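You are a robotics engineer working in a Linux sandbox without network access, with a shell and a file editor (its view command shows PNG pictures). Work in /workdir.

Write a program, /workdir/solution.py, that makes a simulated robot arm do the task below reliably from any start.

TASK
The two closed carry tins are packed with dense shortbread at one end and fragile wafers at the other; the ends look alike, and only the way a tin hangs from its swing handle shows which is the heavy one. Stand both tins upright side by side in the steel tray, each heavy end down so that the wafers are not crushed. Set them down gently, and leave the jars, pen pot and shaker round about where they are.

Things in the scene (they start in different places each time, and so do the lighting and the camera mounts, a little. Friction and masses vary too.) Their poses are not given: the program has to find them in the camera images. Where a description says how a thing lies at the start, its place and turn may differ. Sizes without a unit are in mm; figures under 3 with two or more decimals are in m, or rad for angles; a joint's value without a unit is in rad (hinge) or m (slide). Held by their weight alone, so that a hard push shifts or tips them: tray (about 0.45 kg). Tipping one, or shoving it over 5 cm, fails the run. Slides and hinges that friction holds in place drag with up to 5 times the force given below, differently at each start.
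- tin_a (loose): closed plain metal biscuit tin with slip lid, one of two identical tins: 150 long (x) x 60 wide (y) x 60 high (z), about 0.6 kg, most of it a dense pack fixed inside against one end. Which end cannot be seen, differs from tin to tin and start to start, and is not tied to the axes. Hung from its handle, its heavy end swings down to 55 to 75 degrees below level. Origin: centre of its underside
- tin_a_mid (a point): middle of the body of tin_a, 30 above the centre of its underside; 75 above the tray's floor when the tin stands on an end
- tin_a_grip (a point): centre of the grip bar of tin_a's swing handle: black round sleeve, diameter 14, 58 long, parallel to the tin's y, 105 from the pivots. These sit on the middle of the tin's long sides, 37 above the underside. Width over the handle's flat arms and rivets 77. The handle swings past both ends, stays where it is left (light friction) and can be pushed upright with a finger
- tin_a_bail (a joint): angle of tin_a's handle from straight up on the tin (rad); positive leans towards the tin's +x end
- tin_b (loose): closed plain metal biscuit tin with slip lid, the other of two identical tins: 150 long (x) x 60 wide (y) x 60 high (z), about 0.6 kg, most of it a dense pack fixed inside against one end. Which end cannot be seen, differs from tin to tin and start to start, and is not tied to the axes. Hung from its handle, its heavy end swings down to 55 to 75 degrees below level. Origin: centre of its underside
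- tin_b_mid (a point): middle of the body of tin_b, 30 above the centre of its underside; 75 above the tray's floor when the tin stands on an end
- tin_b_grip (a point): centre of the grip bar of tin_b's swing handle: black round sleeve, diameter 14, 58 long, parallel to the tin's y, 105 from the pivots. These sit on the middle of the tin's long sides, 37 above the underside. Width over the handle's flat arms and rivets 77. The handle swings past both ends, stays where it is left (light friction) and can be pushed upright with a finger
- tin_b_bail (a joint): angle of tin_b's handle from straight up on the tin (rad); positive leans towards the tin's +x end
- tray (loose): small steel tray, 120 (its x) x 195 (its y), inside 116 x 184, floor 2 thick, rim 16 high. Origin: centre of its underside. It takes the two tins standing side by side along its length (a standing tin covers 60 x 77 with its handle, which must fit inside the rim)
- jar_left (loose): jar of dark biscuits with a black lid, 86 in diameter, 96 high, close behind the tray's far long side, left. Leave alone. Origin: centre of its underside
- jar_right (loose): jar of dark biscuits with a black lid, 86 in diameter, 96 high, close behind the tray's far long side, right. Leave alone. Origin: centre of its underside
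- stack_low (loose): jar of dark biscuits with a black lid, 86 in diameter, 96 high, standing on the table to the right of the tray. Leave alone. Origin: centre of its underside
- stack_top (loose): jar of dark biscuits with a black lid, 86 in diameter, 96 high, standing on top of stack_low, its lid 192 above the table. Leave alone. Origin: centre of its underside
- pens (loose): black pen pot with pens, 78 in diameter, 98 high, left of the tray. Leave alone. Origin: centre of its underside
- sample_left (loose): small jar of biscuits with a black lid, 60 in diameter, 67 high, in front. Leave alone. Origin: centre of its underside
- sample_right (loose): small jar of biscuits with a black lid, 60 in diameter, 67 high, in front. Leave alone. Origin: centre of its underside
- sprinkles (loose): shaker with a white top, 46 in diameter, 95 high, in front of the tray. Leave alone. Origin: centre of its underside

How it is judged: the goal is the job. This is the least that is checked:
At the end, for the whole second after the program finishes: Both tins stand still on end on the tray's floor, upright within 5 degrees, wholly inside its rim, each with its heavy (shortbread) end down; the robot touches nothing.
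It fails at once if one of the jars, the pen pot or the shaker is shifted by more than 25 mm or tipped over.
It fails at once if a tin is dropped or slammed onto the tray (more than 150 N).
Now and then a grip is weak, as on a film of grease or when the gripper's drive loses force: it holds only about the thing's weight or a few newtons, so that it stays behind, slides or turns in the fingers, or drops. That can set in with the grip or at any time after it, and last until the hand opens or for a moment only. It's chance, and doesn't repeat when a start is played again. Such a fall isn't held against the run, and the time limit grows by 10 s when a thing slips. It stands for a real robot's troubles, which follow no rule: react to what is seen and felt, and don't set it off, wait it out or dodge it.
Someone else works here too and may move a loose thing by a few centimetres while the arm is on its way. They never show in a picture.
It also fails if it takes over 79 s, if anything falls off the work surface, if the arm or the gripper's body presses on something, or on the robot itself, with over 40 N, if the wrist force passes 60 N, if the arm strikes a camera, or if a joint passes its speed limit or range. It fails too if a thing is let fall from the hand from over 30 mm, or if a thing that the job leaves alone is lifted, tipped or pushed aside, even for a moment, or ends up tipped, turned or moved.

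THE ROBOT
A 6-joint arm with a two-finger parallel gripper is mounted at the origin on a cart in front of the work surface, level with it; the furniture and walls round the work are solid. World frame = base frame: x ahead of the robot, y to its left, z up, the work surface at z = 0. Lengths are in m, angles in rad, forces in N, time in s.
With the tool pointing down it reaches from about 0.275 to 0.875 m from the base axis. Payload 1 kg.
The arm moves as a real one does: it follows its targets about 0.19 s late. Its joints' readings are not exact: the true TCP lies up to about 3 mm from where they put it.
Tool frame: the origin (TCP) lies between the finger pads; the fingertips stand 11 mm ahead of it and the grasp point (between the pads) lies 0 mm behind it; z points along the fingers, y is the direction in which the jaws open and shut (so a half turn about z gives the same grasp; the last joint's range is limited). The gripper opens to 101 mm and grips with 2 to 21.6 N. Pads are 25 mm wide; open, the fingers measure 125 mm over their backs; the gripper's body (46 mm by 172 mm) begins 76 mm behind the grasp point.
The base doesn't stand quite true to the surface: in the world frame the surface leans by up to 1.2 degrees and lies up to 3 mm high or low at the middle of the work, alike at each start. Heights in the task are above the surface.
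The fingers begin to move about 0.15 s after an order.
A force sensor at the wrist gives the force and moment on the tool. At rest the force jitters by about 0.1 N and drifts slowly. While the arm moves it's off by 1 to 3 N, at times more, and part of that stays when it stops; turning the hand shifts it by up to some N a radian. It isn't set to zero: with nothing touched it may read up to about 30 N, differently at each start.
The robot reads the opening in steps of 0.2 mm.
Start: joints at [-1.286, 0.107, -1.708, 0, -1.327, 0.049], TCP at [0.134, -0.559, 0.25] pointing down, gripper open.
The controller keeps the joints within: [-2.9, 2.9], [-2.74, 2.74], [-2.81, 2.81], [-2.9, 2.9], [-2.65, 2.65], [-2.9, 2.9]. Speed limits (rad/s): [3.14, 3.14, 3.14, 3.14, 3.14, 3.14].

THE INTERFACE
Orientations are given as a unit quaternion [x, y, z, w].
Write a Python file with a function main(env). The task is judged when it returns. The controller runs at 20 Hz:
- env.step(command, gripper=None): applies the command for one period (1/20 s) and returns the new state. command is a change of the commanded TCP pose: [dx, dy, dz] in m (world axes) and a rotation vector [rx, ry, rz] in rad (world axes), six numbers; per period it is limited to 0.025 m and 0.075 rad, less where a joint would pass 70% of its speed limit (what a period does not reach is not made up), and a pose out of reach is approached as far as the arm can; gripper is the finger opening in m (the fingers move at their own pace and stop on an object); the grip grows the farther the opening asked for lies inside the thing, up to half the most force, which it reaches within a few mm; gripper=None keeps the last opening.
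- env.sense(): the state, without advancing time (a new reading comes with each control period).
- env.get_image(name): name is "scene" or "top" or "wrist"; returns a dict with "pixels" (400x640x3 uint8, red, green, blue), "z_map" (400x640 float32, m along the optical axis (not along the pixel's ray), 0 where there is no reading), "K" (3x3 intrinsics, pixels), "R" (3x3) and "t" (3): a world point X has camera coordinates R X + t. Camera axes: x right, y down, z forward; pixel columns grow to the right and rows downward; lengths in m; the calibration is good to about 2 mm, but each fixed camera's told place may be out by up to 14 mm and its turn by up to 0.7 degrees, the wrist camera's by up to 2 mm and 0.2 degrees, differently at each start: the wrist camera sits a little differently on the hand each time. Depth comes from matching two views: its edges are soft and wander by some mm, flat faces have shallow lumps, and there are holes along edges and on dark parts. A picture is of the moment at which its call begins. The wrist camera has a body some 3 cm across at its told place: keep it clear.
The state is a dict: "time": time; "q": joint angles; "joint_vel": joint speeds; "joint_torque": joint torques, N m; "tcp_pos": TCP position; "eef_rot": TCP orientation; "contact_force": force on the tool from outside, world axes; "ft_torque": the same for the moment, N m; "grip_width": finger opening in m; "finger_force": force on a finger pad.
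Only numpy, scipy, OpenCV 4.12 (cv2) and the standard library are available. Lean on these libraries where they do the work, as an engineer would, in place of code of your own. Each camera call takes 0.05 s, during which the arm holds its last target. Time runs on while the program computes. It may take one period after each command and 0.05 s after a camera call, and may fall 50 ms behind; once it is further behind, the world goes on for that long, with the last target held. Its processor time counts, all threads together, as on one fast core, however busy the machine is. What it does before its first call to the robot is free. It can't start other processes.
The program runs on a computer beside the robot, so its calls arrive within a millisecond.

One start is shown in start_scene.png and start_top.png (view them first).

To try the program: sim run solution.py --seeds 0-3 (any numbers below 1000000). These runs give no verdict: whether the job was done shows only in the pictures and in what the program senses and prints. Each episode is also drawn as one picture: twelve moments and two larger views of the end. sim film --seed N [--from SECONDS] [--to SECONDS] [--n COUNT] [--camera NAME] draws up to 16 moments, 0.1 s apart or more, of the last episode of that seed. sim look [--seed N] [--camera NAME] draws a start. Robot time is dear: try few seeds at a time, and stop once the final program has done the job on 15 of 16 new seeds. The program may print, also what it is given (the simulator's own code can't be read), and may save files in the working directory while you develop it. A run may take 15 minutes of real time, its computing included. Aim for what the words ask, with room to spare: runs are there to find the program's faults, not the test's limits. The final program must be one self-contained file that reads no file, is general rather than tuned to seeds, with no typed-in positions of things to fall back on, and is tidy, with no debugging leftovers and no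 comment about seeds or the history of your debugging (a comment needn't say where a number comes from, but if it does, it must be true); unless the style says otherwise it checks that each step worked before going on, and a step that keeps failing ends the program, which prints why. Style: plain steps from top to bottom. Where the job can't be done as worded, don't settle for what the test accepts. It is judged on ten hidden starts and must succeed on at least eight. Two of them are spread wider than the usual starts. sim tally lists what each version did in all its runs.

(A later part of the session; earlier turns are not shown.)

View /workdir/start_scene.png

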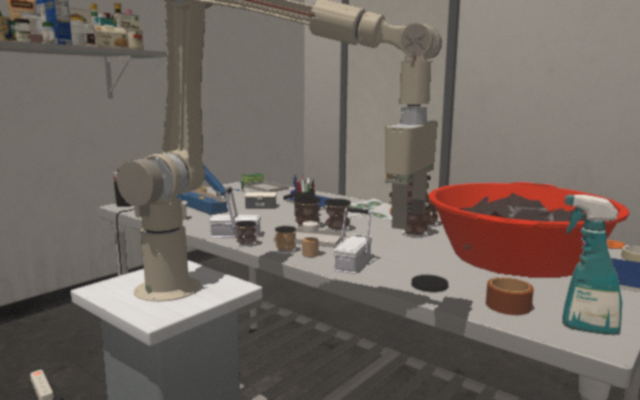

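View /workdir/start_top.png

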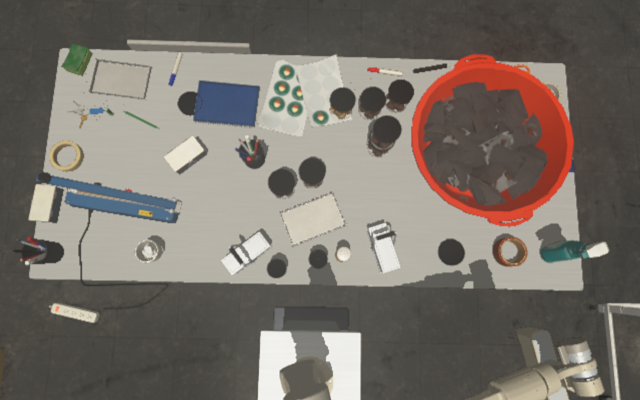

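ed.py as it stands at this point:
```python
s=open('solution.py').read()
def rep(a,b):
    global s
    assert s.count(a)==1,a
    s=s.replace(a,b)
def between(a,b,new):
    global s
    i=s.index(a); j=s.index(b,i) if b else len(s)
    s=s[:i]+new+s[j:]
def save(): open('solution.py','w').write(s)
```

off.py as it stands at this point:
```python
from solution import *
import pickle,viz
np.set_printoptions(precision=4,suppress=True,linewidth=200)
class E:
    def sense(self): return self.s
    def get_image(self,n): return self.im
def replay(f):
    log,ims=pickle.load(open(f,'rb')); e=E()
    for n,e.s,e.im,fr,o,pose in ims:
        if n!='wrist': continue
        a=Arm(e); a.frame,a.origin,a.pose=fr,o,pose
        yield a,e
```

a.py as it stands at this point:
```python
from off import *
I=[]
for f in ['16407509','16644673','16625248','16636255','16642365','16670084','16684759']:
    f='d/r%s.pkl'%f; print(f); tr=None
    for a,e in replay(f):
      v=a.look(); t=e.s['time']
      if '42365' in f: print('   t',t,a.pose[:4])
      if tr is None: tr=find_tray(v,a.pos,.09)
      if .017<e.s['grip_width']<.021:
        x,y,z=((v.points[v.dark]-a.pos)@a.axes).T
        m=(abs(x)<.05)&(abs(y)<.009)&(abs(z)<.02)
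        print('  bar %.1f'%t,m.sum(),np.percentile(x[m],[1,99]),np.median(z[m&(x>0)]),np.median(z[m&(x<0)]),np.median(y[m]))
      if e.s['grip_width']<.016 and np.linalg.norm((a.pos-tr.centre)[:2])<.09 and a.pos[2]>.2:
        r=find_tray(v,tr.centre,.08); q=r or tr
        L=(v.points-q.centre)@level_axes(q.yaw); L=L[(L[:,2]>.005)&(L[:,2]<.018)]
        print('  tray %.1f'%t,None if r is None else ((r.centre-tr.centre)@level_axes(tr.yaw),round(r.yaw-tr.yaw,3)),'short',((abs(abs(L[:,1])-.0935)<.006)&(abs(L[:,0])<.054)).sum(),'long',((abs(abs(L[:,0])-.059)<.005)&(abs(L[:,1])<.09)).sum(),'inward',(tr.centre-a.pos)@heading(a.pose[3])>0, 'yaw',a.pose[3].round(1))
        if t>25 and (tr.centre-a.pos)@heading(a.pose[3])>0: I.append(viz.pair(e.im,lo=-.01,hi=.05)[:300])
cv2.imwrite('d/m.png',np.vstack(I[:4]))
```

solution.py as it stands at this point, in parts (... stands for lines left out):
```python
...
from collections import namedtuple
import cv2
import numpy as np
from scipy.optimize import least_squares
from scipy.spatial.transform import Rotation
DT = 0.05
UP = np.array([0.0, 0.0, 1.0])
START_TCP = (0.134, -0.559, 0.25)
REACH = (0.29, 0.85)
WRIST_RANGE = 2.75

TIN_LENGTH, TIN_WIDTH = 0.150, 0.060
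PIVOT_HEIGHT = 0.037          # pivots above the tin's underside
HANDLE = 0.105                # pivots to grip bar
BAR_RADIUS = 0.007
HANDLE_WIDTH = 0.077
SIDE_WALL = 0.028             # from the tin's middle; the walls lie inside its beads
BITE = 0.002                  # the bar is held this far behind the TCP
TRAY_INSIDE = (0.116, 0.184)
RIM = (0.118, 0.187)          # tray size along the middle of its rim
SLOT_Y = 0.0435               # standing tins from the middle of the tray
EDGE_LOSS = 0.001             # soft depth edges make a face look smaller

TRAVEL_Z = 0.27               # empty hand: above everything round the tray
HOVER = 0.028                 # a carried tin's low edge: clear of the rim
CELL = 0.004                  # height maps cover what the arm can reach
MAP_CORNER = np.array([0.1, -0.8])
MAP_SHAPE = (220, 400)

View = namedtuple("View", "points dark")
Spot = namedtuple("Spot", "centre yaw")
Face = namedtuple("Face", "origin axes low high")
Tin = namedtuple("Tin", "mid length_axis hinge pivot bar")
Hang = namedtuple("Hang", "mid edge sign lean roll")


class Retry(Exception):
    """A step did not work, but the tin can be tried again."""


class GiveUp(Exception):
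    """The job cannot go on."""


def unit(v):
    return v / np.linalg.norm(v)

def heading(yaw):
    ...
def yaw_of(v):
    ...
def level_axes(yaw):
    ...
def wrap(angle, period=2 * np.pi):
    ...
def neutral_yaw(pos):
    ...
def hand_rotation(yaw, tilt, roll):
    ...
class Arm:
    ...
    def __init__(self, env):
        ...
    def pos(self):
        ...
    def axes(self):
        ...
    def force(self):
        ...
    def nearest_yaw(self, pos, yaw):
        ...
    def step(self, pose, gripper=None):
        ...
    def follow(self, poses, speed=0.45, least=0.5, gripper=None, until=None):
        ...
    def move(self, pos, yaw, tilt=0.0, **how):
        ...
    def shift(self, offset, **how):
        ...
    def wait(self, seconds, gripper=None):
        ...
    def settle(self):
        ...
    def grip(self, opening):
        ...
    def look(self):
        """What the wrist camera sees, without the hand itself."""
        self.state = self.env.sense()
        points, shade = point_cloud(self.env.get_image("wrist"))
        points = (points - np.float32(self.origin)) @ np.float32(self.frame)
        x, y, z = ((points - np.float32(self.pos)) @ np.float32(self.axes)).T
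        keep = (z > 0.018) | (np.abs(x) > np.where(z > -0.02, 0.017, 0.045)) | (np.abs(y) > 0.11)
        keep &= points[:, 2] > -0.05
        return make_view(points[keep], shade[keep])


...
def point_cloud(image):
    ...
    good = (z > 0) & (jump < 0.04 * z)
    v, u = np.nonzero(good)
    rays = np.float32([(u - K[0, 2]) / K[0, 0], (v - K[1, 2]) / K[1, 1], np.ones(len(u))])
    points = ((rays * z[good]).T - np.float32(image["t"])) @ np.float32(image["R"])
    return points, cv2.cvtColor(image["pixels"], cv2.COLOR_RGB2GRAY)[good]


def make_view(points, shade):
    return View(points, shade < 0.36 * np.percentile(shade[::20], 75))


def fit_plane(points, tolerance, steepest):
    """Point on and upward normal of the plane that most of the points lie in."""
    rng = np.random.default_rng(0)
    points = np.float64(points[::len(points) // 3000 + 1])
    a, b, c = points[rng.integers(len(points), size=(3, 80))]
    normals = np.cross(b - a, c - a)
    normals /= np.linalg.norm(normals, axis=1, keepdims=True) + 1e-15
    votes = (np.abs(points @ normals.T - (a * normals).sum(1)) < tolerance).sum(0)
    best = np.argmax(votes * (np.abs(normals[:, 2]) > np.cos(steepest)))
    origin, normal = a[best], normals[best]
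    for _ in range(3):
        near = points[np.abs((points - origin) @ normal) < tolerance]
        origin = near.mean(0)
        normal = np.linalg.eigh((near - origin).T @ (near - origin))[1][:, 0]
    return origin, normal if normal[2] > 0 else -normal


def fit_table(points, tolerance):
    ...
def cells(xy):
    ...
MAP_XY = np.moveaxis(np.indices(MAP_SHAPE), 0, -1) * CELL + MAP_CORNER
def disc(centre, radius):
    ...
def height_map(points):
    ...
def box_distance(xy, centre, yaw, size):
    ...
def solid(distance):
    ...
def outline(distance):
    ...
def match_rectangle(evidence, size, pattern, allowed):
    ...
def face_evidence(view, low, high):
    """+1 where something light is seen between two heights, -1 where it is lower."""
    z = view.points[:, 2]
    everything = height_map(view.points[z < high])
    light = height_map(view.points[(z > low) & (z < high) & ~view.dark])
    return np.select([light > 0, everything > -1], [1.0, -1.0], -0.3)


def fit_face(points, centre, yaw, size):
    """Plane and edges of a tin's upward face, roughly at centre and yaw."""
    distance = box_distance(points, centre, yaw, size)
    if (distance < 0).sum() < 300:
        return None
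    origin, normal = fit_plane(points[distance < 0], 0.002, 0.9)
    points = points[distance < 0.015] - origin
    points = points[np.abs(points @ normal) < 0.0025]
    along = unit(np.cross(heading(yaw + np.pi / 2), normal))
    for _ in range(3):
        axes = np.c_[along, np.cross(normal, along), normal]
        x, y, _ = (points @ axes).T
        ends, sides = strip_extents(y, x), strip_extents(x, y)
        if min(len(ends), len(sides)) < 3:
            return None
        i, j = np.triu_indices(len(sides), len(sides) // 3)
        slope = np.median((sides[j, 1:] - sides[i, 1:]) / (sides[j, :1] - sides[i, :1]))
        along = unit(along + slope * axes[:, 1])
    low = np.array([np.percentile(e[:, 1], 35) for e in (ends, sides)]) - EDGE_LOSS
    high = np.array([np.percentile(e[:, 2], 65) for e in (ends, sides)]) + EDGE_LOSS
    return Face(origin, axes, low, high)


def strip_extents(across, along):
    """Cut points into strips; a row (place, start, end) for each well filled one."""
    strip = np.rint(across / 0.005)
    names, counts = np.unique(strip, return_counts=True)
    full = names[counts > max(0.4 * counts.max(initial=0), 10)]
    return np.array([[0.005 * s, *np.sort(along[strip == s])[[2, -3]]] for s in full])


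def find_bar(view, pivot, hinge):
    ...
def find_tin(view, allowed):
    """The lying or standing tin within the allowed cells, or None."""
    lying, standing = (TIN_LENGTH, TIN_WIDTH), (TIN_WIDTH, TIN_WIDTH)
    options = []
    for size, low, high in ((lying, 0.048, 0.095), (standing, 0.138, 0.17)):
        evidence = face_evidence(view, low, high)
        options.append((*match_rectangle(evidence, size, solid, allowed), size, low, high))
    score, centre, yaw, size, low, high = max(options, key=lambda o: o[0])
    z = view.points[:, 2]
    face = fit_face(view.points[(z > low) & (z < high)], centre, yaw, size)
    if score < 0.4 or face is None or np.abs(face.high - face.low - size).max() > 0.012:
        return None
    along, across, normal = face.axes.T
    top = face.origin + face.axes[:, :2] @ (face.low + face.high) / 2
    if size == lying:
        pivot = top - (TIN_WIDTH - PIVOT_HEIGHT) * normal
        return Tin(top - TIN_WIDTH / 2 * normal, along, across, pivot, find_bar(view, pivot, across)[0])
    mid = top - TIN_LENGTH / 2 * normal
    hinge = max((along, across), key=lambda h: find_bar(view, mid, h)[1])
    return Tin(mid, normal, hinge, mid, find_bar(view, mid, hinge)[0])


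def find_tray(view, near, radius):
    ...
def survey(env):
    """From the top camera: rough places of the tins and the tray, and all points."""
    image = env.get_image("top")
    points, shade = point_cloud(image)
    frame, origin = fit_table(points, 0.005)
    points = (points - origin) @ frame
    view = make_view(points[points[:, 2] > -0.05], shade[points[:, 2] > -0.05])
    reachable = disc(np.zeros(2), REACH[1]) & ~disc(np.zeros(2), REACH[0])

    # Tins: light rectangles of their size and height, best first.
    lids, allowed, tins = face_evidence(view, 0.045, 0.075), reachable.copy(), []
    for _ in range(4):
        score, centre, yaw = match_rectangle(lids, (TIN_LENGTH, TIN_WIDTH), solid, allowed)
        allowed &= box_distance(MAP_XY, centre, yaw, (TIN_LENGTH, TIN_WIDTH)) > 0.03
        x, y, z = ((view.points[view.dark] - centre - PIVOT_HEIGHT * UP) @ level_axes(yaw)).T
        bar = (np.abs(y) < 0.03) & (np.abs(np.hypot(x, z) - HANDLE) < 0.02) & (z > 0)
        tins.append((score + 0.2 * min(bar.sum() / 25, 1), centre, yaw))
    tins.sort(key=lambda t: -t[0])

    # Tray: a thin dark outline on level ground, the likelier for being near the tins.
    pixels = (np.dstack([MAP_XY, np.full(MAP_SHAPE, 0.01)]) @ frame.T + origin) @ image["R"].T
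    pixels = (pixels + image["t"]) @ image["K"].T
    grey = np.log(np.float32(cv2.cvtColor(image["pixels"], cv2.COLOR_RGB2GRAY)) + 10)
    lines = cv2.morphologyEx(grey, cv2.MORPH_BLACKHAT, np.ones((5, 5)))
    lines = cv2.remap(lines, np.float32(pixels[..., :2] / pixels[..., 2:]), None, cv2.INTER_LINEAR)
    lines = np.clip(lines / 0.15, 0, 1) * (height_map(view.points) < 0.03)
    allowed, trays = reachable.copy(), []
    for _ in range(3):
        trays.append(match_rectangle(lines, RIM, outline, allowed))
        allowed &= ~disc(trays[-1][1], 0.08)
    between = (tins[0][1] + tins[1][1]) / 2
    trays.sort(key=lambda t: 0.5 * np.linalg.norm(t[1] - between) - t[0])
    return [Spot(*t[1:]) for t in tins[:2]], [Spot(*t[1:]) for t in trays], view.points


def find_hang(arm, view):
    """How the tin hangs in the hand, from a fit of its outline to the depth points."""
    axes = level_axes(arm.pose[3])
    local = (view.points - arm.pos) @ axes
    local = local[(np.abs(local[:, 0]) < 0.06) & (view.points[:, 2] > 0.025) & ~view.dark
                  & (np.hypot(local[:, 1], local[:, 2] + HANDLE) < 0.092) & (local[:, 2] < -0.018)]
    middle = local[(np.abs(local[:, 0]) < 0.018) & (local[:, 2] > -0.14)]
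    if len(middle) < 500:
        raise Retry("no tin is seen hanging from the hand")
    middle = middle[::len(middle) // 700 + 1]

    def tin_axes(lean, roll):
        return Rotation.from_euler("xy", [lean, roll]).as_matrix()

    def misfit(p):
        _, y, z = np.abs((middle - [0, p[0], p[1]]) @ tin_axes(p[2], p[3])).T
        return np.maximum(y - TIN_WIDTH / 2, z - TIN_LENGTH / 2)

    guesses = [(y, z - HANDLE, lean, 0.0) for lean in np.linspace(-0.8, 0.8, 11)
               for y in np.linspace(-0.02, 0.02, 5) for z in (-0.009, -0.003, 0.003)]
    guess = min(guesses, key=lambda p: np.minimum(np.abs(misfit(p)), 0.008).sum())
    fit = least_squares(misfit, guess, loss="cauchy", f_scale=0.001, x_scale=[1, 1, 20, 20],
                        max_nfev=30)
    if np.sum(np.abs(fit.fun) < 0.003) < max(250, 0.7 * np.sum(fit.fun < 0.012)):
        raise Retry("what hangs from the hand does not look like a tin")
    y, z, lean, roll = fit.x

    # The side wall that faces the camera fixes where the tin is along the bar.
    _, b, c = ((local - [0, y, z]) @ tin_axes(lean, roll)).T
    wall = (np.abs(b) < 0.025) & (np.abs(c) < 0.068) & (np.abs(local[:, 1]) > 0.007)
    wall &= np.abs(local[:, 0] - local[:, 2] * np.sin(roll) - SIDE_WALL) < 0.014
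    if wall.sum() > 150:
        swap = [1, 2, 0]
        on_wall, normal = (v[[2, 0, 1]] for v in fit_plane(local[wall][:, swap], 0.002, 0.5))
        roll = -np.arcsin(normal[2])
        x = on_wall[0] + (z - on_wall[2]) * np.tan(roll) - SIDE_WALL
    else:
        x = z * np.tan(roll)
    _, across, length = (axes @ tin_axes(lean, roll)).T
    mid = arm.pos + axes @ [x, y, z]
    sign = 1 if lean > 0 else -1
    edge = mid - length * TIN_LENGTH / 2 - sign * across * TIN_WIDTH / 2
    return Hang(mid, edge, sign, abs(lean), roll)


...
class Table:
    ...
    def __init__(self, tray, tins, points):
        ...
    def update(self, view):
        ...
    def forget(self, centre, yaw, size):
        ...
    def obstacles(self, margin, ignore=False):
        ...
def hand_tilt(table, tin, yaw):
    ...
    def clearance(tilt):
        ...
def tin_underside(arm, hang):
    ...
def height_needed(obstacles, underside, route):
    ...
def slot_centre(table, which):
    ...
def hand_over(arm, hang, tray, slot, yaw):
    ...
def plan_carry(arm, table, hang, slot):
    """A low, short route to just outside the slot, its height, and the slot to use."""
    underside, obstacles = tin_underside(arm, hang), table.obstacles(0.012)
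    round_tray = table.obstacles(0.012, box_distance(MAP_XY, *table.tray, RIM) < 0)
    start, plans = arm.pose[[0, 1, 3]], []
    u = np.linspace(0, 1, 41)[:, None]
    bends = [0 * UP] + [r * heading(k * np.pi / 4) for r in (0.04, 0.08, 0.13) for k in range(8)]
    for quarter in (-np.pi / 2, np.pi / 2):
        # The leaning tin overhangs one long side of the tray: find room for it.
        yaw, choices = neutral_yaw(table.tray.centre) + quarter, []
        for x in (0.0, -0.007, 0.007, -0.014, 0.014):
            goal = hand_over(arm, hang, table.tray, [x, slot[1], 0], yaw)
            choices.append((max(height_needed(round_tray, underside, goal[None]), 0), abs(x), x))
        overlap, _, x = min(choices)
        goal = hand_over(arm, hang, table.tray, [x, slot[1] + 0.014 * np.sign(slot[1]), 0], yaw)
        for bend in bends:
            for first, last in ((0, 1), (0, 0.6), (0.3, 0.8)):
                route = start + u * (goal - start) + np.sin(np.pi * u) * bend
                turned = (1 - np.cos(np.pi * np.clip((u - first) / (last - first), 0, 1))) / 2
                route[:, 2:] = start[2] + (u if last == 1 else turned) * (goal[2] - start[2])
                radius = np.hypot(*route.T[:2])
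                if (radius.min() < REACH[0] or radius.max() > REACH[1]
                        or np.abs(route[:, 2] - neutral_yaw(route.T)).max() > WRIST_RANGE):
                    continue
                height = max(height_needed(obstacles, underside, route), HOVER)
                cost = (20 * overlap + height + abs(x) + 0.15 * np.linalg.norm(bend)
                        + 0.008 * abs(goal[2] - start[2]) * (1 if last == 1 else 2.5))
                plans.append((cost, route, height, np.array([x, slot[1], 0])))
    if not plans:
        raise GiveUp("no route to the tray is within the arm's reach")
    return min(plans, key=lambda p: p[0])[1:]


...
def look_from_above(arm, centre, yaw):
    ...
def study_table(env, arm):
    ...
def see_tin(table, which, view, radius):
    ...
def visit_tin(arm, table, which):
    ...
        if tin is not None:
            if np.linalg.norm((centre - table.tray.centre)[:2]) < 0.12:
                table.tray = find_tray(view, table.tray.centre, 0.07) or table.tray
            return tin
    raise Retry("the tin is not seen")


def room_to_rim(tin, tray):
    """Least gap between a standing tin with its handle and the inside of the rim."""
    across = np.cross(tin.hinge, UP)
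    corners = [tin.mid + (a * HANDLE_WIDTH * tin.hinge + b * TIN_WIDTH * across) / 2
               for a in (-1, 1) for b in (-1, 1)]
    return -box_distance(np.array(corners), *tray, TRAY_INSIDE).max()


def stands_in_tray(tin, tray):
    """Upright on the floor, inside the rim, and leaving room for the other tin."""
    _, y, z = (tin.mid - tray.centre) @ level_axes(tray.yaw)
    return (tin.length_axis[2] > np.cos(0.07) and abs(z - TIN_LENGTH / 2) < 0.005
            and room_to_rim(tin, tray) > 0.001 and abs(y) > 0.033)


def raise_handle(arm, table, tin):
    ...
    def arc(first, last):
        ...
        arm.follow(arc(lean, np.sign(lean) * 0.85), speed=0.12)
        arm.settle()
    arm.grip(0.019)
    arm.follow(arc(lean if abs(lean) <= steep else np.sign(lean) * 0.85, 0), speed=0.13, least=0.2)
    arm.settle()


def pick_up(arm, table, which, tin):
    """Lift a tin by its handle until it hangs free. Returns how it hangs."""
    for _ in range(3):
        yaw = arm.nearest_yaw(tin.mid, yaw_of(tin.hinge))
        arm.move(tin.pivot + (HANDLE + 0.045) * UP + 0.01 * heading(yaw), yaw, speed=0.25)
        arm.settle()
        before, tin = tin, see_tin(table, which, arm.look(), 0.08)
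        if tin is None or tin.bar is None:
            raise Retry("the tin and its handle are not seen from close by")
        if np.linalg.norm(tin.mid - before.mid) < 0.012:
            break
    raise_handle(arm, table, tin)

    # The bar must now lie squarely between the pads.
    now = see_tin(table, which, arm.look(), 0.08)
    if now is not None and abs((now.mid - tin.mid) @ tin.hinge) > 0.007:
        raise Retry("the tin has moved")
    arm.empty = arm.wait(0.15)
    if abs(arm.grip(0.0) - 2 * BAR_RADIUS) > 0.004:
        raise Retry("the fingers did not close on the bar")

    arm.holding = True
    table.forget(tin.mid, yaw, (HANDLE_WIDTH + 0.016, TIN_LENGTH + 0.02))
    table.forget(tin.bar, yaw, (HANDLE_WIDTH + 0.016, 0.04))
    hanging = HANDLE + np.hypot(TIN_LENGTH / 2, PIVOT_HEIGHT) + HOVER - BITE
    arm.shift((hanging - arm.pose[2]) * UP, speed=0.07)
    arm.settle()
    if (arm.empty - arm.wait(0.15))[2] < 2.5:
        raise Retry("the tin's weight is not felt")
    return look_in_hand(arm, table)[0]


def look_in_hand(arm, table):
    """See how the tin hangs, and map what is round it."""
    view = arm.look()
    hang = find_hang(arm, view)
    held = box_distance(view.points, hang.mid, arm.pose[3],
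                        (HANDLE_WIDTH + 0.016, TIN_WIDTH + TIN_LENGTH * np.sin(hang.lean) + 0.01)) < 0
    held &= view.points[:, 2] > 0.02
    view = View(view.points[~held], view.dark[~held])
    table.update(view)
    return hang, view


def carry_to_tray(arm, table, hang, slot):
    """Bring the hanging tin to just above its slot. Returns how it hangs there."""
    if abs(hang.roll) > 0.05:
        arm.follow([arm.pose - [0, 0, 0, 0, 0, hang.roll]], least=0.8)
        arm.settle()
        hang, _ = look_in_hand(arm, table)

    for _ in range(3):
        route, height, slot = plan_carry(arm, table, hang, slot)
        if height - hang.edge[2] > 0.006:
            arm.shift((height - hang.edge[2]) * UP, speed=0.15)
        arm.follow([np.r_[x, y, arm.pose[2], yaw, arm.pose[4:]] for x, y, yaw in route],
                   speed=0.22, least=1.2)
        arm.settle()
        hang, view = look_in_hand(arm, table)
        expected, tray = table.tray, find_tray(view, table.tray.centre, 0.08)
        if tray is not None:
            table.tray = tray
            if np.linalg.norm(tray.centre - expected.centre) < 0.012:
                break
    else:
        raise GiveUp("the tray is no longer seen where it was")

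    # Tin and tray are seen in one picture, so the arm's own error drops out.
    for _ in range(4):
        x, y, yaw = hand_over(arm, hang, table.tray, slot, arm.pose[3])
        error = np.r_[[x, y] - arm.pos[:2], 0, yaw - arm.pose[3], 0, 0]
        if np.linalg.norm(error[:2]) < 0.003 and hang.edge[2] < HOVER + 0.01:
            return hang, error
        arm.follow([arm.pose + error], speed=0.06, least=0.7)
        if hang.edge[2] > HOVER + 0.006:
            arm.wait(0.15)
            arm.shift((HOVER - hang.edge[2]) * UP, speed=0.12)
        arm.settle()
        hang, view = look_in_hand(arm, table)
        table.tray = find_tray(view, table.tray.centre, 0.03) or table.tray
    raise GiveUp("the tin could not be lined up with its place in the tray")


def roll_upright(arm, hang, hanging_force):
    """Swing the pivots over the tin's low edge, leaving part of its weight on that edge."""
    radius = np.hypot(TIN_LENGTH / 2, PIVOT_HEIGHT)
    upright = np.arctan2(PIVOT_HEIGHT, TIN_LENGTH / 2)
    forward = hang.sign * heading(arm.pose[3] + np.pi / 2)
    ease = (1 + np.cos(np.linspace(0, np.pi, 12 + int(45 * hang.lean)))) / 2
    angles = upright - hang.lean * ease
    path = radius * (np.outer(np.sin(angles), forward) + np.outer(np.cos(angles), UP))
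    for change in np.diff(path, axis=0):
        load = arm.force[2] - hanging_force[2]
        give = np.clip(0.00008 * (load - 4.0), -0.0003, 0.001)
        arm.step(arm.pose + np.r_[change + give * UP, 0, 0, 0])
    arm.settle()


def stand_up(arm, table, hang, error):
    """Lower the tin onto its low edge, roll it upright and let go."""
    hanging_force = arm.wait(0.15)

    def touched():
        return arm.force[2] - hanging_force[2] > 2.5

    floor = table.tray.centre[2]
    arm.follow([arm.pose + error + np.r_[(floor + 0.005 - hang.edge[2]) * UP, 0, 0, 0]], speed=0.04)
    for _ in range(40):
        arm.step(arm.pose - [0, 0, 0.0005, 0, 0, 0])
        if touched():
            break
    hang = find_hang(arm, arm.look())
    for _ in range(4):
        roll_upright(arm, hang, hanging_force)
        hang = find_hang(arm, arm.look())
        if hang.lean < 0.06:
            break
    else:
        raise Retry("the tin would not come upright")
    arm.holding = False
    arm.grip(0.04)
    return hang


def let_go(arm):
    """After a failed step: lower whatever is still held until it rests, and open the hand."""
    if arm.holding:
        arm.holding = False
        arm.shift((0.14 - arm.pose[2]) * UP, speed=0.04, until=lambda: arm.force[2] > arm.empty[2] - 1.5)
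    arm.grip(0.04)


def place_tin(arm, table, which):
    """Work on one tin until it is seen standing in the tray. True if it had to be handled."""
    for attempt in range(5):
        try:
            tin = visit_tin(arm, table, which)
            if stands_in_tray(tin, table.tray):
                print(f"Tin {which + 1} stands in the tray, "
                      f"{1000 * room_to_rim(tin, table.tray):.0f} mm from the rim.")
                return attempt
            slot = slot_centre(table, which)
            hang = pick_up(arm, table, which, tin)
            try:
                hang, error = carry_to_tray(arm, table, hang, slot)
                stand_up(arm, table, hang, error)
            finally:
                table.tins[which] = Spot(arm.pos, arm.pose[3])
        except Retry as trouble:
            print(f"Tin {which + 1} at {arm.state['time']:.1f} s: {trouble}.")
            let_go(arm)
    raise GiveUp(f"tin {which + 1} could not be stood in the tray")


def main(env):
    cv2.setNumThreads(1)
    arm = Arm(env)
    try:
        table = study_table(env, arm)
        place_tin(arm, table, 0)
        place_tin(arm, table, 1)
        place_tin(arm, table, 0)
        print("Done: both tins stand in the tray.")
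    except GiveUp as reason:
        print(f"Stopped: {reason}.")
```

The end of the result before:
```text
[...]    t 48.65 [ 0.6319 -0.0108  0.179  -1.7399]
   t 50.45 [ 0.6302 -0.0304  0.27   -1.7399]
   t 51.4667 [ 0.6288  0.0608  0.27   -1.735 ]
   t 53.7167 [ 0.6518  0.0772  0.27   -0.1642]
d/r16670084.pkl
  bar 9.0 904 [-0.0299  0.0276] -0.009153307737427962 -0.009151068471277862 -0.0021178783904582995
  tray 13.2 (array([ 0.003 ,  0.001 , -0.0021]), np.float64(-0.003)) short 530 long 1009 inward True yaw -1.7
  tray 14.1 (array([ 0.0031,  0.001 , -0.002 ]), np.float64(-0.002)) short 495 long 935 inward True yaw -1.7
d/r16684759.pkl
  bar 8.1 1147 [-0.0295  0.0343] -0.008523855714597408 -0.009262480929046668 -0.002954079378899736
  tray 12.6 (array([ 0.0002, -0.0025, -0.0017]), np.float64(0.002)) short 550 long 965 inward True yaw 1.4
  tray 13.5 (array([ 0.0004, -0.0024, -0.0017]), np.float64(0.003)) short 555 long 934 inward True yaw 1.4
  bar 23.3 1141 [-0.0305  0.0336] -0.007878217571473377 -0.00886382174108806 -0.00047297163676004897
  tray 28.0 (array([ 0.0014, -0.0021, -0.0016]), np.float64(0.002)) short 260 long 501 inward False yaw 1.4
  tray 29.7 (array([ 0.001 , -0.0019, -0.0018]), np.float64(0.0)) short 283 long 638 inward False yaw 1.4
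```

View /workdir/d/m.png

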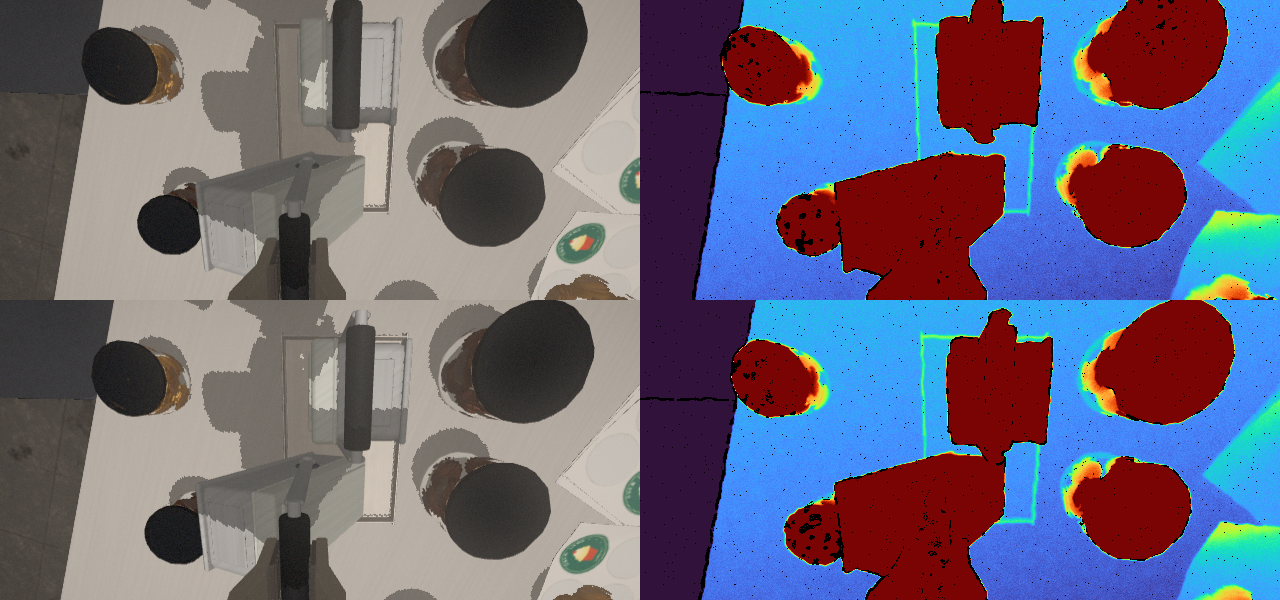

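```bash
cd /workdir; python3 - <<'E'
from ed import *
rep('"View", "points dark"','"View", "points dark eye"')
rep('Face = namedtuple("Face", "origin axes low high")\n','')
rep('''        points, shade = point_cloud(self.env.get_image("wrist"))
''','''        image = self.env.get_image("wrist")
        points, shade = point_cloud(image)
''')
rep('''        return make_view(points[keep], shade[keep])''','''        eye = (-image["t"] @ image["R"] - self.origin) @ self.frame
        return make_view(points[keep], shade[keep], eye)''')
rep("        keep &= points[:, 2] > -0.05\n","")
between("def make_view","def fit_plane",'''def make_view(points, shade, eye=None):
    """Drop what lies below the table, and mark what is black."""
    keep = points[:, 2] > -0.05
    points, shade = points[keep], shade[keep]
    return View(points, shade < 0.36 * np.percentile(shade[::20], 75), eye)


''')
rep("make_view(points[points[:, 2] > -0.05], shade[points[:, 2] > -0.05])","make_view(points, shade)")
between("def fit_face","def strip_extents",'''def fit_face(view, candidates, centre, yaw, size):
    """Centre and axes of a tin's upward face, roughly at centre and yaw; or None."""
    distance = box_distance(candidates, centre, yaw, size)
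    if (distance < 0).sum() < 300:
        return None
    origin, normal = fit_plane(candidates[distance < 0], 0.002, 0.9)
    points = view.points[box_distance(view.points, centre, yaw, size) < 0.015] - origin
    points = points[np.abs(points @ normal) < 0.0025]
    along = unit(np.cross(heading(yaw + np.pi / 2), normal))
    for _ in range(3):
        axes = np.c_[along, np.cross(normal, along), normal]
        x, y, _ = (points @ axes).T
        ends, sides = strip_extents(y, x), strip_extents(x, y)
        if min(len(ends), len(sides)) < 3:
            return None
        along = unit(along + np.median(np.r_[edge_slopes(sides), -edge_slopes(ends)]) * axes[:, 1])

    # Where the face looks short, part of it is hidden: trust the edge that the camera sees past.
    eye = (view.eye - origin) @ axes
    behind = (view.points[::2] - origin) @ axes
    behind = behind[behind[:, 2] < -0.005]
    past = eye[:2] + (behind[:, :2] - eye[:2]) * eye[2] / (eye[2] - behind[:, 2:])
    for k, strips in enumerate((ends, sides)):
        low = np.percentile(strips[:, 1], 35) - EDGE_LOSS
        high = np.percentile(strips[:, 2], 65) + EDGE_LOSS
        if not -0.032 < high - low - size[k] < 0.012:
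            return None
        middle = (low + high) / 2
        if high - low < size[k] - 0.005:
            band = past[np.abs(past[:, 1 - k]) < 0.025, k]
            open_low, open_high = (np.sum(np.abs(band - edge) < 0.006) for edge in (low, high))
            middle = low + size[k] / 2 if open_low > open_high else high - size[k] / 2
        origin = origin + middle * axes[:, k]
    return origin, axes


def edge_slopes(strips):
    i, j = np.triu_indices(len(strips), len(strips) // 3)
    return ((strips[j, 1:] - strips[i, 1:]) / (strips[j, :1] - strips[i, :1])).ravel()


''')
between("    face = fit_face(view.points[","    if size == lying",'''    face = fit_face(view, view.points[(z > low) & (z < high)], centre, yaw, size)
    if score < 0.35 or face is None:
        return None
    top, (along, across, normal) = face[0], face[1].T
''')
rep("np.hypot(local[:, 1], local[:, 2] + HANDLE) < 0.092","np.hypot(local[:, 1], local[:, 2] + HANDLE) < 0.11")
between("    guesses = [(y, z - HANDLE","    guess = min(",'''    guesses = [(HANDLE * np.sin(swing), slip - HANDLE * np.cos(swing), lean, 0.0)
               for lean in np.linspace(-0.8, 0.8, 11) for swing in np.linspace(-0.36, 0.36, 9)
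               for slip in (-0.009, -0.003, 0.003)]
''')
rep("middle[::len(middle) // 700 + 1]","middle[::len(middle) // 500 + 1]")
rep("max(250, 0.7 * np.sum(fit.fun < 0.012))","max(0.4 * len(middle), 0.7 * np.sum(fit.fun < 0.012))")
rep('''    underside, obstacles = tin_underside(arm, hang), table.obstacles(0.012)
    round_tray = table.obstacles(0.012, box_distance(MAP_XY, *table.tray, RIM) < 0)
''','''    underside = tin_underside(arm, hang)
    round_tray = table.obstacles(0.012, box_distance(MAP_XY, *table.tray, RIM) < 0)
    beside_other = box_distance(hang.mid, *table.tray, RIM) < 0.04
    obstacles = np.maximum(round_tray, table.obstacles(0 if beside_other else 0.012))
''')
between("def pick_up","    arm.holding = True",'''def pick_up(arm, table, which, tin):
    """Lift a tin by its handle until it hangs free. Returns how it hangs."""
    for _ in range(3):  # look again from close by: the tin may have been moved
        yaw = arm.nearest_yaw(tin.mid, yaw_of(tin.hinge))
        arm.move(tin.pivot + (HANDLE + 0.045) * UP + 0.01 * heading(yaw), yaw, speed=0.25)
        arm.settle()
        before, tin = tin, see_tin(table, which, arm.look(), 0.08)
        if tin is None:
            raise Retry("the tin is not seen from close by")
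        if np.linalg.norm(tin.mid - before.mid) < 0.012:
            tin = tin if tin.bar is not None else before
            break
    if tin.bar is None:
        raise Retry("the handle is not seen")
    raise_handle(arm, table, tin)

    # Set the pads on the middle of the bar before closing on it.
    offset = bar_offset(arm, arm.look())
    if np.linalg.norm(offset) > 0.003:
        arm.shift(offset, speed=0.05, least=0.3)
        arm.settle()
    arm.empty = arm.wait(0.15)
    if abs(arm.grip(0.0) - 2 * BAR_RADIUS) > 0.004:
        raise Retry("the fingers did not close on the bar")

''')
rep('''def find_hang(arm''','''def bar_offset(arm, view):
    """How far the hand must move, along the bar and in height, to hold it in the middle."""
    x, y, z = ((view.points[view.dark] - arm.pos) @ arm.axes).T
    bar = (np.abs(x) < 0.05) & (np.abs(y) < 0.009) & (np.abs(z) < 0.022)
    if bar.sum() < 150:
        raise Retry("the bar is not between the fingers")
    along = np.percentile(x[bar], 1) + BAR_LENGTH / 2
    deep = np.polyval(np.polyfit(x[bar], z[bar], 1), along) + 0.9 * BAR_RADIUS + BITE
    return arm.axes @ [along, 0, deep]


def find_hang(arm''')
rep("BAR_RADIUS = 0.007","BAR_RADIUS, BAR_LENGTH = 0.007, 0.058")
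between("def carry_to_tray",None,'''def carry_to_tray(arm, table, hang, slot):
    """Bring the hanging tin to just above its slot. Returns how it hangs, and the slot."""
    if abs(hang.roll) > 0.05:
        arm.follow([arm.pose - [0, 0, 0, 0, 0, hang.roll]], least=0.8)
        arm.settle()
        hang, _ = look_in_hand(arm, table)

    for _ in range(3):  # again if the tray has been moved meanwhile
        route, height, slot = plan_carry(arm, table, hang, slot)
        if height - hang.edge[2] > 0.006:
            arm.shift((height - hang.edge[2]) * UP, speed=0.15)
        arm.follow([np.r_[x, y, arm.pose[2], yaw, arm.pose[4:]] for x, y, yaw in route],
                   speed=0.22, least=1.0)
        arm.settle()
        hang, view = look_in_hand(arm, table)
        expected = table.tray
        table.tray = find_tray(view, expected.centre, 0.08) or expected
        if np.linalg.norm(table.tray.centre - expected.centre) < 0.012:
            break

    # Tin and tray are seen in one picture, so the arm's own error drops out.
    for _ in range(4):
        x, y, yaw = hand_over(arm, hang, table.tray, slot, arm.pose[3])
        arm.follow([arm.pose + np.r_[[x, y] - arm.pos[:2], 0, yaw - arm.pose[3], 0, 0]],
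                   speed=0.06, least=0.7)
        if hang.edge[2] > HOVER + 0.006:
            arm.wait(0.15)
            arm.shift((HOVER - hang.edge[2]) * UP, speed=0.12)
        arm.settle()
        hang, view = look_in_hand(arm, table)
        tray = find_tray(view, table.tray.centre, 0.06)
        if tray is not None:
            table.tray = tray
            if np.linalg.norm(hand_over(arm, hang, tray, slot, yaw)[:2] - arm.pos[:2]) < 0.003:
                return hang, slot
    raise GiveUp("the tin could not be lined up with its place in the tray")


def lower_onto_edge(arm, table, hang, slot, hanging_force):
    """Lower the tin until its low edge is felt on the tray's floor."""
    # The edge of a tin that hangs flat would skid. Tilting the handle steepens
    # the tin, because the friction in the pivots takes it along.
    tilt = hang.sign * np.clip(hang.lean - 0.52, 0, 0.15)
    x, y, yaw = hand_over(arm, hang, table.tray, slot, arm.pose[3])
    over_edge = arm.pos - hang.edge
    change = np.r_[[x, y] - arm.pos[:2], table.tray.centre[2] + 0.005 - hang.edge[2]]
    change += Rotation.from_rotvec(-tilt * heading(yaw)).apply(over_edge) - over_edge
    arm.follow([arm.pose + np.r_[change, yaw - arm.pose[3], -tilt, 0]], speed=0.045)
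    for _ in range(40):
        arm.step(arm.pose - [0, 0, 0.0005, 0, 0, 0])
        if arm.force[2] - hanging_force[2] > 1.8:
            return
    raise Retry("the tray's floor was not felt")


def roll_upright(arm, hang, hanging_force):
    """Swing the pivots over the tin's low edge, leaving part of its weight on that edge."""
    radius = np.hypot(TIN_LENGTH / 2, PIVOT_HEIGHT)
    upright = np.arctan2(PIVOT_HEIGHT, TIN_LENGTH / 2)
    forward = hang.sign * heading(arm.pose[3] + np.pi / 2)
    ease = (1 + np.cos(np.linspace(0, np.pi, 10 + int(50 * hang.lean)))) / 2
    angles = upright - hang.lean * np.r_[ease, np.zeros(LAG_STEPS + 1)]
    path = radius * (np.outer(np.sin(angles), forward) + np.outer(np.cos(angles), UP))
    for k in range(1, len(path)):
        pose = arm.pose + np.r_[path[k] - path[k - 1], 0, 0, 0]
        lead = path[k, 2] - path[max(k - LAG_STEPS, 0), 2]
        excess = arm.force[2] - hanging_force[2] - EDGE_LOAD
        pose[2] = arm.pos[2] + lead + np.clip(0.0004 * excess, -0.002, 0.003)
        arm.step(pose)


def stand_up(arm, table, hang, slot):
    """Set the tin on its low edge, roll it upright and let go."""
    hanging_force = arm.wait(0.15)
    lower_onto_edge(arm, table, hang, slot, hanging_force)
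    for _ in range(5):
        hang = find_hang(arm, arm.look())
        standing = hang.edge + hang.sign * TIN_WIDTH / 2 * heading(arm.pose[3] + np.pi / 2)
        if (room_to_rim(standing, arm.pose[3], table.tray) < 0.001
                or hang.edge[2] > table.tray.centre[2] + 0.006):
            raise Retry("the tin's low edge is not in its place")
        if hang.lean < 0.06:
            arm.holding = False
            arm.grip(0.04)
            return
        roll_upright(arm, hang, hanging_force)
    raise Retry("the tin would not come upright")


def let_go(arm):
    """Lower whatever is still held until it rests, and open the hand."""
    if arm.holding:
        arm.holding = False
        arm.shift((PIVOT_HEIGHT + HANDLE - arm.pose[2]) * UP, speed=0.04,
                  until=lambda: arm.force[2] > arm.empty[2] + 8)
    arm.grip(0.04)


def place_tin(arm, table, which):
    """Work on one tin until it is seen standing in the tray. True if it stood there already."""
    for attempt in range(6):
        try:
            if not arm.holding:
                tin = visit_tin(arm, table, which)
                if stands_in_tray(tin, table.tray):
                    return attempt == 0
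                slot = slot_centre(table, which)
                take_handle(arm, table, which, tin)
            try:
                hang = lift(arm, table)
                hang, slot = carry_to_tray(arm, table, hang, slot)
                stand_up(arm, table, hang, slot)
            finally:
                table.tins[which] = Spot(arm.pos, arm.pose[3])
        except Retry as trouble:
            print(f"Tin {which + 1}, at {arm.state['time']:.1f} s: {trouble}.")
            if not (arm.holding and isinstance(trouble, Misplaced)):
                let_go(arm)
    raise GiveUp(f"tin {which + 1} could not be stood in the tray")


def main(env):
    cv2.setNumThreads(1)
    arm = Arm(env)
    try:
        table = study_table(env, arm)
        place_tin(arm, table, 0)
        place_tin(arm, table, 1)
        # Handling one tin can disturb the other, so end on a look that finds nothing to do.
        if not any(place_tin(arm, table, which) for which in (0, 1, 0)):
            raise GiveUp("each tin keeps disturbing the other")
        print("Done: both tins stand in the tray.")
    except GiveUp as reason:
        print(f"Stopped: {reason}.")
''')
for m in ("the tray's floor was not felt","the tin's low edge is not in its place","the tin would not come upright"):
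    rep('Retry("%s")'%m,'Misplaced("%s")'%m)
rep('''class GiveUp''','''class Misplaced(Retry):
    """Setting down went wrong, but the tin is still held and can be lifted again."""


class GiveUp''')
rep('''def pick_up(arm, table, which, tin):
    """Lift a tin by its handle until it hangs free. Returns how it hangs."""''','''def take_handle(arm, table, which, tin):
    """Raise a tin's handle and grip the middle of its bar."""''')
rep('''    hanging = HANDLE + np.hypot(TIN_LENGTH / 2, PIVOT_HEIGHT) + HOVER - BITE
    arm.shift((hanging - arm.pose[2]) * UP, speed=0.07)
''','''

def lift(arm, table):
    """Lift the tin until it hangs free. Returns how it hangs."""
    height = HANDLE + np.hypot(TIN_LENGTH / 2, PIVOT_HEIGHT) + HOVER - BITE
    arm.move(np.r_[arm.pose[:2], height], arm.pose[3], speed=0.07)
''')
between("def room_to_rim","def stands_in_tray",'''def room_to_rim(centre, hinge_yaw, tray):
    """Least gap between a standing tin with its handle and the inside of the rim."""
    corners = [(a * HANDLE_WIDTH / 2, b * TIN_WIDTH / 2, 0) for a in (-1, 1) for b in (-1, 1)]
    return -box_distance(centre + corners @ level_axes(hinge_yaw).T, *tray, TRAY_INSIDE).max()


''')
rep("room_to_rim(tin, tray) > 0.001","room_to_rim(tin.mid, yaw_of(tin.hinge), tray) > 0.001")
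rep("DT = 0.05\n","DT = 0.05\nLAG_STEPS = 4                 # the arm follows its targets this many periods late\n")
rep("CELL = 0.004 ","EDGE_LOAD = 4.0               # carried by the low edge while a tin is rolled upright\nCELL = 0.004 ")
save()
E
cat > a.py <<'E'
from off import *
for f in ['16408574','16407509','16644673','16625248','16636255','16642365','16670084','16684759']:
    f='d/r%s.pkl'%f; print(f)
    for a,e in replay(f):
      t=e.s['time']
      if e.s['grip_width']>.05 and t>4:
        v=a.look(); r=find_tin(v,disc(a.pos,.05))
        if r is None: print(t,None); continue
        P,g=point_cloud(e.im); P=(P-a.origin)@a.frame; ref=np.percentile(g[(P[:,2]>-.05)&(P[:,2]<a.pos[2]-.018)],75)
        bg=g[np.linalg.norm(P-r.bar,axis=1)<.018]/ref if r.bar is not None else [0]
        tg=g[(np.linalg.norm((P-r.mid)[:,:2],axis=1)<.028)&(abs(P[:,2]-2*r.mid[2])<.016)]/ref
        print('  %.1f'%t,r.mid,round(wrap(yaw_of(r.hinge),np.pi),3),'bar',np.percentile(bg,[50,90]).round(2),'tin',np.percentile(tg,[10,50]).round(2))
E
python3 a.py
```

```text
d/r16408574.pkl
  5.3 [ 0.4623 -0.2817  0.0312] 0.612 bar [0.09 0.14] tin [0.7  0.72]
  6.4 [ 0.4625 -0.2819  0.0312] 0.6 bar [0.09 0.14] tin [0.69 0.71]
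  27.8 [0.4764 0.0073 0.0768] 1.193 bar [0.11 0.14] tin [0.58 0.61]
  29.2 [0.5761 0.2207 0.0286] 1.211 bar [0.11 0.19] tin [0.7 1.2]
  30.2 [0.5765 0.2206 0.0286] 1.212 bar [0.12 0.19] tin [0.7  1.27]
  43.0 [0.5065 0.0958 0.0763] 1.201 bar [0.1  0.14] tin [0.57 0.6 ]
  44.1 [0.4763 0.0065 0.0768] 1.192 bar [0.11 0.15] tin [0.58 0.61]
d/r16407509.pkl
  4.6 [0.4741 0.2228 0.029 ] 0.222 bar [0.32 0.34] tin [0.7  0.72]
  5.7 [0.4746 0.2229 0.0289] 0.223 bar [0.26 0.31] tin [0.68 0.7 ]
  18.9 [0.5356 0.0469 0.0765] -1.207 bar [0.23 0.3 ] tin [0.62 0.71]
  21.4 [ 0.5633 -0.2591  0.0304] 0.5 bar [0.23 0.26] tin [0.72 1.08]
  22.3 [ 0.5622 -0.2569  0.0304] 0.495 bar [0.14 0.17] tin [0.69 0.71]
  40.1 [ 0.5697 -0.0234  0.0769] -1.21 bar [0.21 0.27] tin [0.6  0.69]
  41.2 [0.5354 0.0473 0.0765] -1.203 bar [0.25 0.31] tin [0.62 0.9 ]
d/r16644673.pkl
  5.2 [0.411  0.1907 0.0292] -1.466 bar [0.24 0.38] tin [0.69 1.23]
  6.2 [0.4115 0.1904 0.0289] -1.464 bar [0.22 0.36] tin [0.69 1.23]
  18.4 [0.5238 0.0651 0.0763] 1.251 bar [0.22 0.38] tin [1.05 1.2 ]
  20.2 [ 0.4698 -0.2831  0.0297] -1.408 bar [0.22 0.29] tin [0.69 1.27]
  21.2 [ 0.47   -0.2832  0.0294] -1.405 bar [0.2  0.28] tin [0.68 1.27]
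40.1667 None
  41.7 [0.4591 0.0007 0.0443] 1.091 bar [0.22 0.32] tin [1.17 1.19]
d/r16625248.pkl
  4.5 [ 0.477  -0.2444  0.0305] -0.657 bar [0.2  0.27] tin [0.59 1.24]
  5.6 [ 0.4774 -0.2447  0.0306] -0.656 bar [0.12 0.23] tin [0.58 0.6 ]
  20.8 [ 0.5426 -0.059   0.0769] -1.494 bar [0.13 0.25] tin [0.51 0.59]
  22.3 [0.4738 0.2132 0.0286] -1.347 bar [0.11 0.15] tin [0.57 0.59]
  23.3 [0.4737 0.2133 0.0286] -1.343 bar [0.1  0.14] tin [0.57 0.59]
  36.5 [0.5279 0.0284 0.0764] -1.499 bar [0.13 0.23] tin [0.51 0.54]
  37.5 [ 0.5425 -0.0614  0.0769] -1.492 bar [0.13 0.26] tin [0.52 0.6 ]
d/r16636255.pkl
  5.0 [0.5012 0.285  0.0282] -0.448 bar [0.28 0.31] tin [0.78 0.96]
  6.0 [0.5017 0.2842 0.0282] -0.446 bar [0.19 0.22] tin [0.74 0.79]
  21.7 [0.6547 0.0407 0.0764] 1.263 bar [0.26 0.29] tin [0.57 0.6 ]
  24.4 [ 0.4265 -0.2928  0.0304] -0.07 bar [0.25 0.27] tin [0.95 0.97]
  25.4 [ 0.4266 -0.2937  0.0304] -0.062 bar [0.2  0.23] tin [0.94 0.96]
  40.5 [ 0.6262 -0.0451  0.0768] 1.244 bar [0.23 0.27] tin [0.57 0.6 ]
  41.5 [0.6537 0.041  0.0762] 1.251 bar [0.27 0.3 ] tin [0.59 0.62]
  43.8 [0.6512 0.0386 0.0763] 1.253 bar [0.22 0.25] tin [0.56 0.6 ]
d/r16642365.pkl
  5.9 [0.4746 0.304  0.0288] 1.469 bar [0.19 0.25] tin [1.14 1.14]
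  8.1 [0.4734 0.303  0.0288] 1.486 bar [0.13 0.2 ] tin [1.15 1.16]
  10.3 [0.4726 0.3017 0.0289] 1.487 bar [0.14 0.21] tin [0.81 1.16]
  27.7 [0.6315 0.0768 0.0765] 1.401 bar [0.18 0.27] tin [0.94 1.05]
  30.9 [ 0.5413 -0.2032  0.0303] -1.115 bar [0.11 0.17] tin [0.82 0.84]
  33.1 [ 0.5373 -0.2036  0.0302] -1.103 bar [0.1  0.15] tin [0.84 1.16]
  35.4 [ 0.5406 -0.2034  0.0304] -1.097 bar [0.08 0.13] tin [0.7  0.82]
  50.5 [ 0.6173 -0.0041  0.0768] 1.415 bar [0.1  0.15] tin [0.63 0.7 ]
  51.5 [0.6333 0.0824 0.0764] 1.43 bar [0.1  0.15] tin [0.63 0.71]
  53.7 [0.6329 0.079  0.0766] 1.394 bar [0.1  0.15] tin [0.66 0.97]
d/r16670084.pkl
  4.9 [0.4976 0.2485 0.029 ] -0.941 bar [0.14 0.18] tin [0.85 0.87]
  5.9 [0.4969 0.2468 0.0291] -0.946 bar [0.13 0.18] tin [0.83 0.87]
  19.1 [0.4857 0.0815 0.0767] 1.481 bar [0.14 0.2 ] tin [0.74 0.82]
  21.4 [0.4828 0.0771 0.0769] 1.479 bar [0.1  0.16] tin [0.73 0.79]
  23.1 [ 0.381  -0.2625  0.0305] -0.697 bar [0.13 0.2 ] tin [0.88 1.16]
  24.1 [ 0.3824 -0.2617  0.0308] -0.707 bar [0.11 0.18] tin [0.85 1.16]
  25.9 [ 0.3826 -0.2606  0.0307] -0.686 bar [0.13 0.21] tin [0.87 1.16]
  26.9 [ 0.3823 -0.2615  0.0308] -0.702 bar [0.11 0.18] tin [0.85 1.17]
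  28.8 [ 0.3808 -0.2628  0.0307] -0.7 bar [0.13 0.2 ] tin [0.87 1.16]
  29.8 [ 0.3823 -0.2616  0.0308] -0.703 bar [0.11 0.18] tin [0.85 1.16]
  31.6 [ 0.3824 -0.261   0.0306] -0.7 bar [0.13 0.21] tin [0.87 1.16]
  32.7 [ 0.3825 -0.2616  0.0308] -0.705 bar [0.1  0.16] tin [0.85 1.16]
  34.5 [ 0.3821 -0.2608  0.0306] -0.703 bar [0.12 0.2 ] tin [0.87 1.16]
  36.8 [ 0.3822 -0.2629  0.0306] -0.706 bar [0.17 0.23] tin [1.16 1.16]
  39.0 [ 0.3824 -0.2617  0.0308] -0.703 bar [0.1  0.16] tin [0.85 1.14]
d/r16684759.pkl
  4.8 [ 0.5656 -0.1934  0.0301] 0.08 bar [0.13 0.18] tin [0.84 1.07]
  5.9 [ 0.5661 -0.1938  0.0298] 0.085 bar [0.08 0.14] tin [0.5  0.72]
  18.8 [ 0.565  -0.0188  0.0763] 1.368 bar [0.15 0.2 ] tin [0.52 0.86]
  20.2 [0.4543 0.2188 0.0286] 1.241 bar [0.14 0.19] tin [0.52 1.06]
  21.2 [0.4526 0.2195 0.0284] 1.242 bar [0.08 0.15] tin [0.49 0.73]
  36.7 [0.5858 0.067  0.0761] 1.377 bar [0.15 0.19] tin [0.47 0.84]
  37.8 [ 0.5647 -0.0185  0.0763] 1.359 bar [0.16 0.21] tin [0.45 0.86]
```

```bash
cd /workdir; python3 - <<'E'
from ed import *
rep('"points dark eye"','"points dark light eye"')
rep('''    return View(points, shade < 0.36 * np.percentile(shade[::20], 75), eye)''','''    shade = shade / np.percentile(shade[::20], 75)
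    return View(points, shade < 0.45, shade > 0.33, eye)''')
rep("and mark what is black.","and mark what may be black and what may be metal.")
rep("(z < high) & ~view.dark","(z < high) & view.light")
rep("0.025) & ~view.dark","0.025) & view.light")
rep("View(view.points[~held], view.dark[~held])","View(view.points[~held], view.dark[~held], view.light[~held], view.eye)")
save()
E
cat > a.py <<'E'
import solution
src=open('solution.py').read().replace("        middle = (low + high) / 2\n","        middle = (low + high) / 2; print(round(1e3*(high-low),1),end=' ' if k==0 else ' | ')\n")
exec(src,solution.__dict__)
from off import *
for f in ['16408574','16407509','16644673','16625248','16636255','16642365','16670084','16684759']:
    f='d/r%s.pkl'%f; print()
    for a,e in replay(f):
      t=e.s['time']
      if e.s['grip_width']>.05 and t>4:
        v=a.look(); r=find_tin(v,disc(a.pos,.05))
E
python3 a.py
```

```text

139.2 56.3 | 144.8 57.4 | 54.5 57.0 | 145.2 56.7 | 145.9 57.3 | 53.0 56.3 | 54.0 56.3 | 
145.2 56.1 | 146.5 57.1 | 56.8 56.7 | 144.5 55.4 | 146.2 56.8 | 56.7 53.9 | 56.7 56.5 | 
145.6 55.9 | 146.2 57.1 | 52.2 56.5 | 145.5 56.3 | 145.7 57.2 | 146.2 56.8 | 
145.8 56.3 | 146.5 57.3 | 57.0 55.3 | 145.1 56.4 | 145.9 57.3 | 56.7 56.4 | 56.3 54.6 | 
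145.3 56.4 | 146.2 56.8 | 52.3 53.6 | 145.5 56.3 | 145.9 56.8 | 55.5 56.9 | 52.0 39.7 | 56.1 57.6 | 
136.0 56.1 | 146.1 56.2 | 146.3 56.5 | 52.2 56.4 | 130.2 56.3 | 145.7 56.2 | 140.6 57.0 | 52.6 57.0 | 52.6 40.2 | 55.3 56.4 | 
144.3 56.4 | 146.6 57.2 | 52.8 40.1 | 56.1 57.7 | 145.7 56.7 | 129.0 57.5 | 144.4 55.8 | 128.6 57.4 | 145.1 55.7 | 129.9 56.9 | 143.9 56.3 | 130.2 57.8 | 134.7 56.3 | 146.2 56.2 | 130.5 57.0 | 
145.6 56.0 | 145.7 56.7 | 54.6 56.7 | 144.9 56.2 | 145.8 57.2 | 52.2 56.4 | 53.8 57.0 |
```

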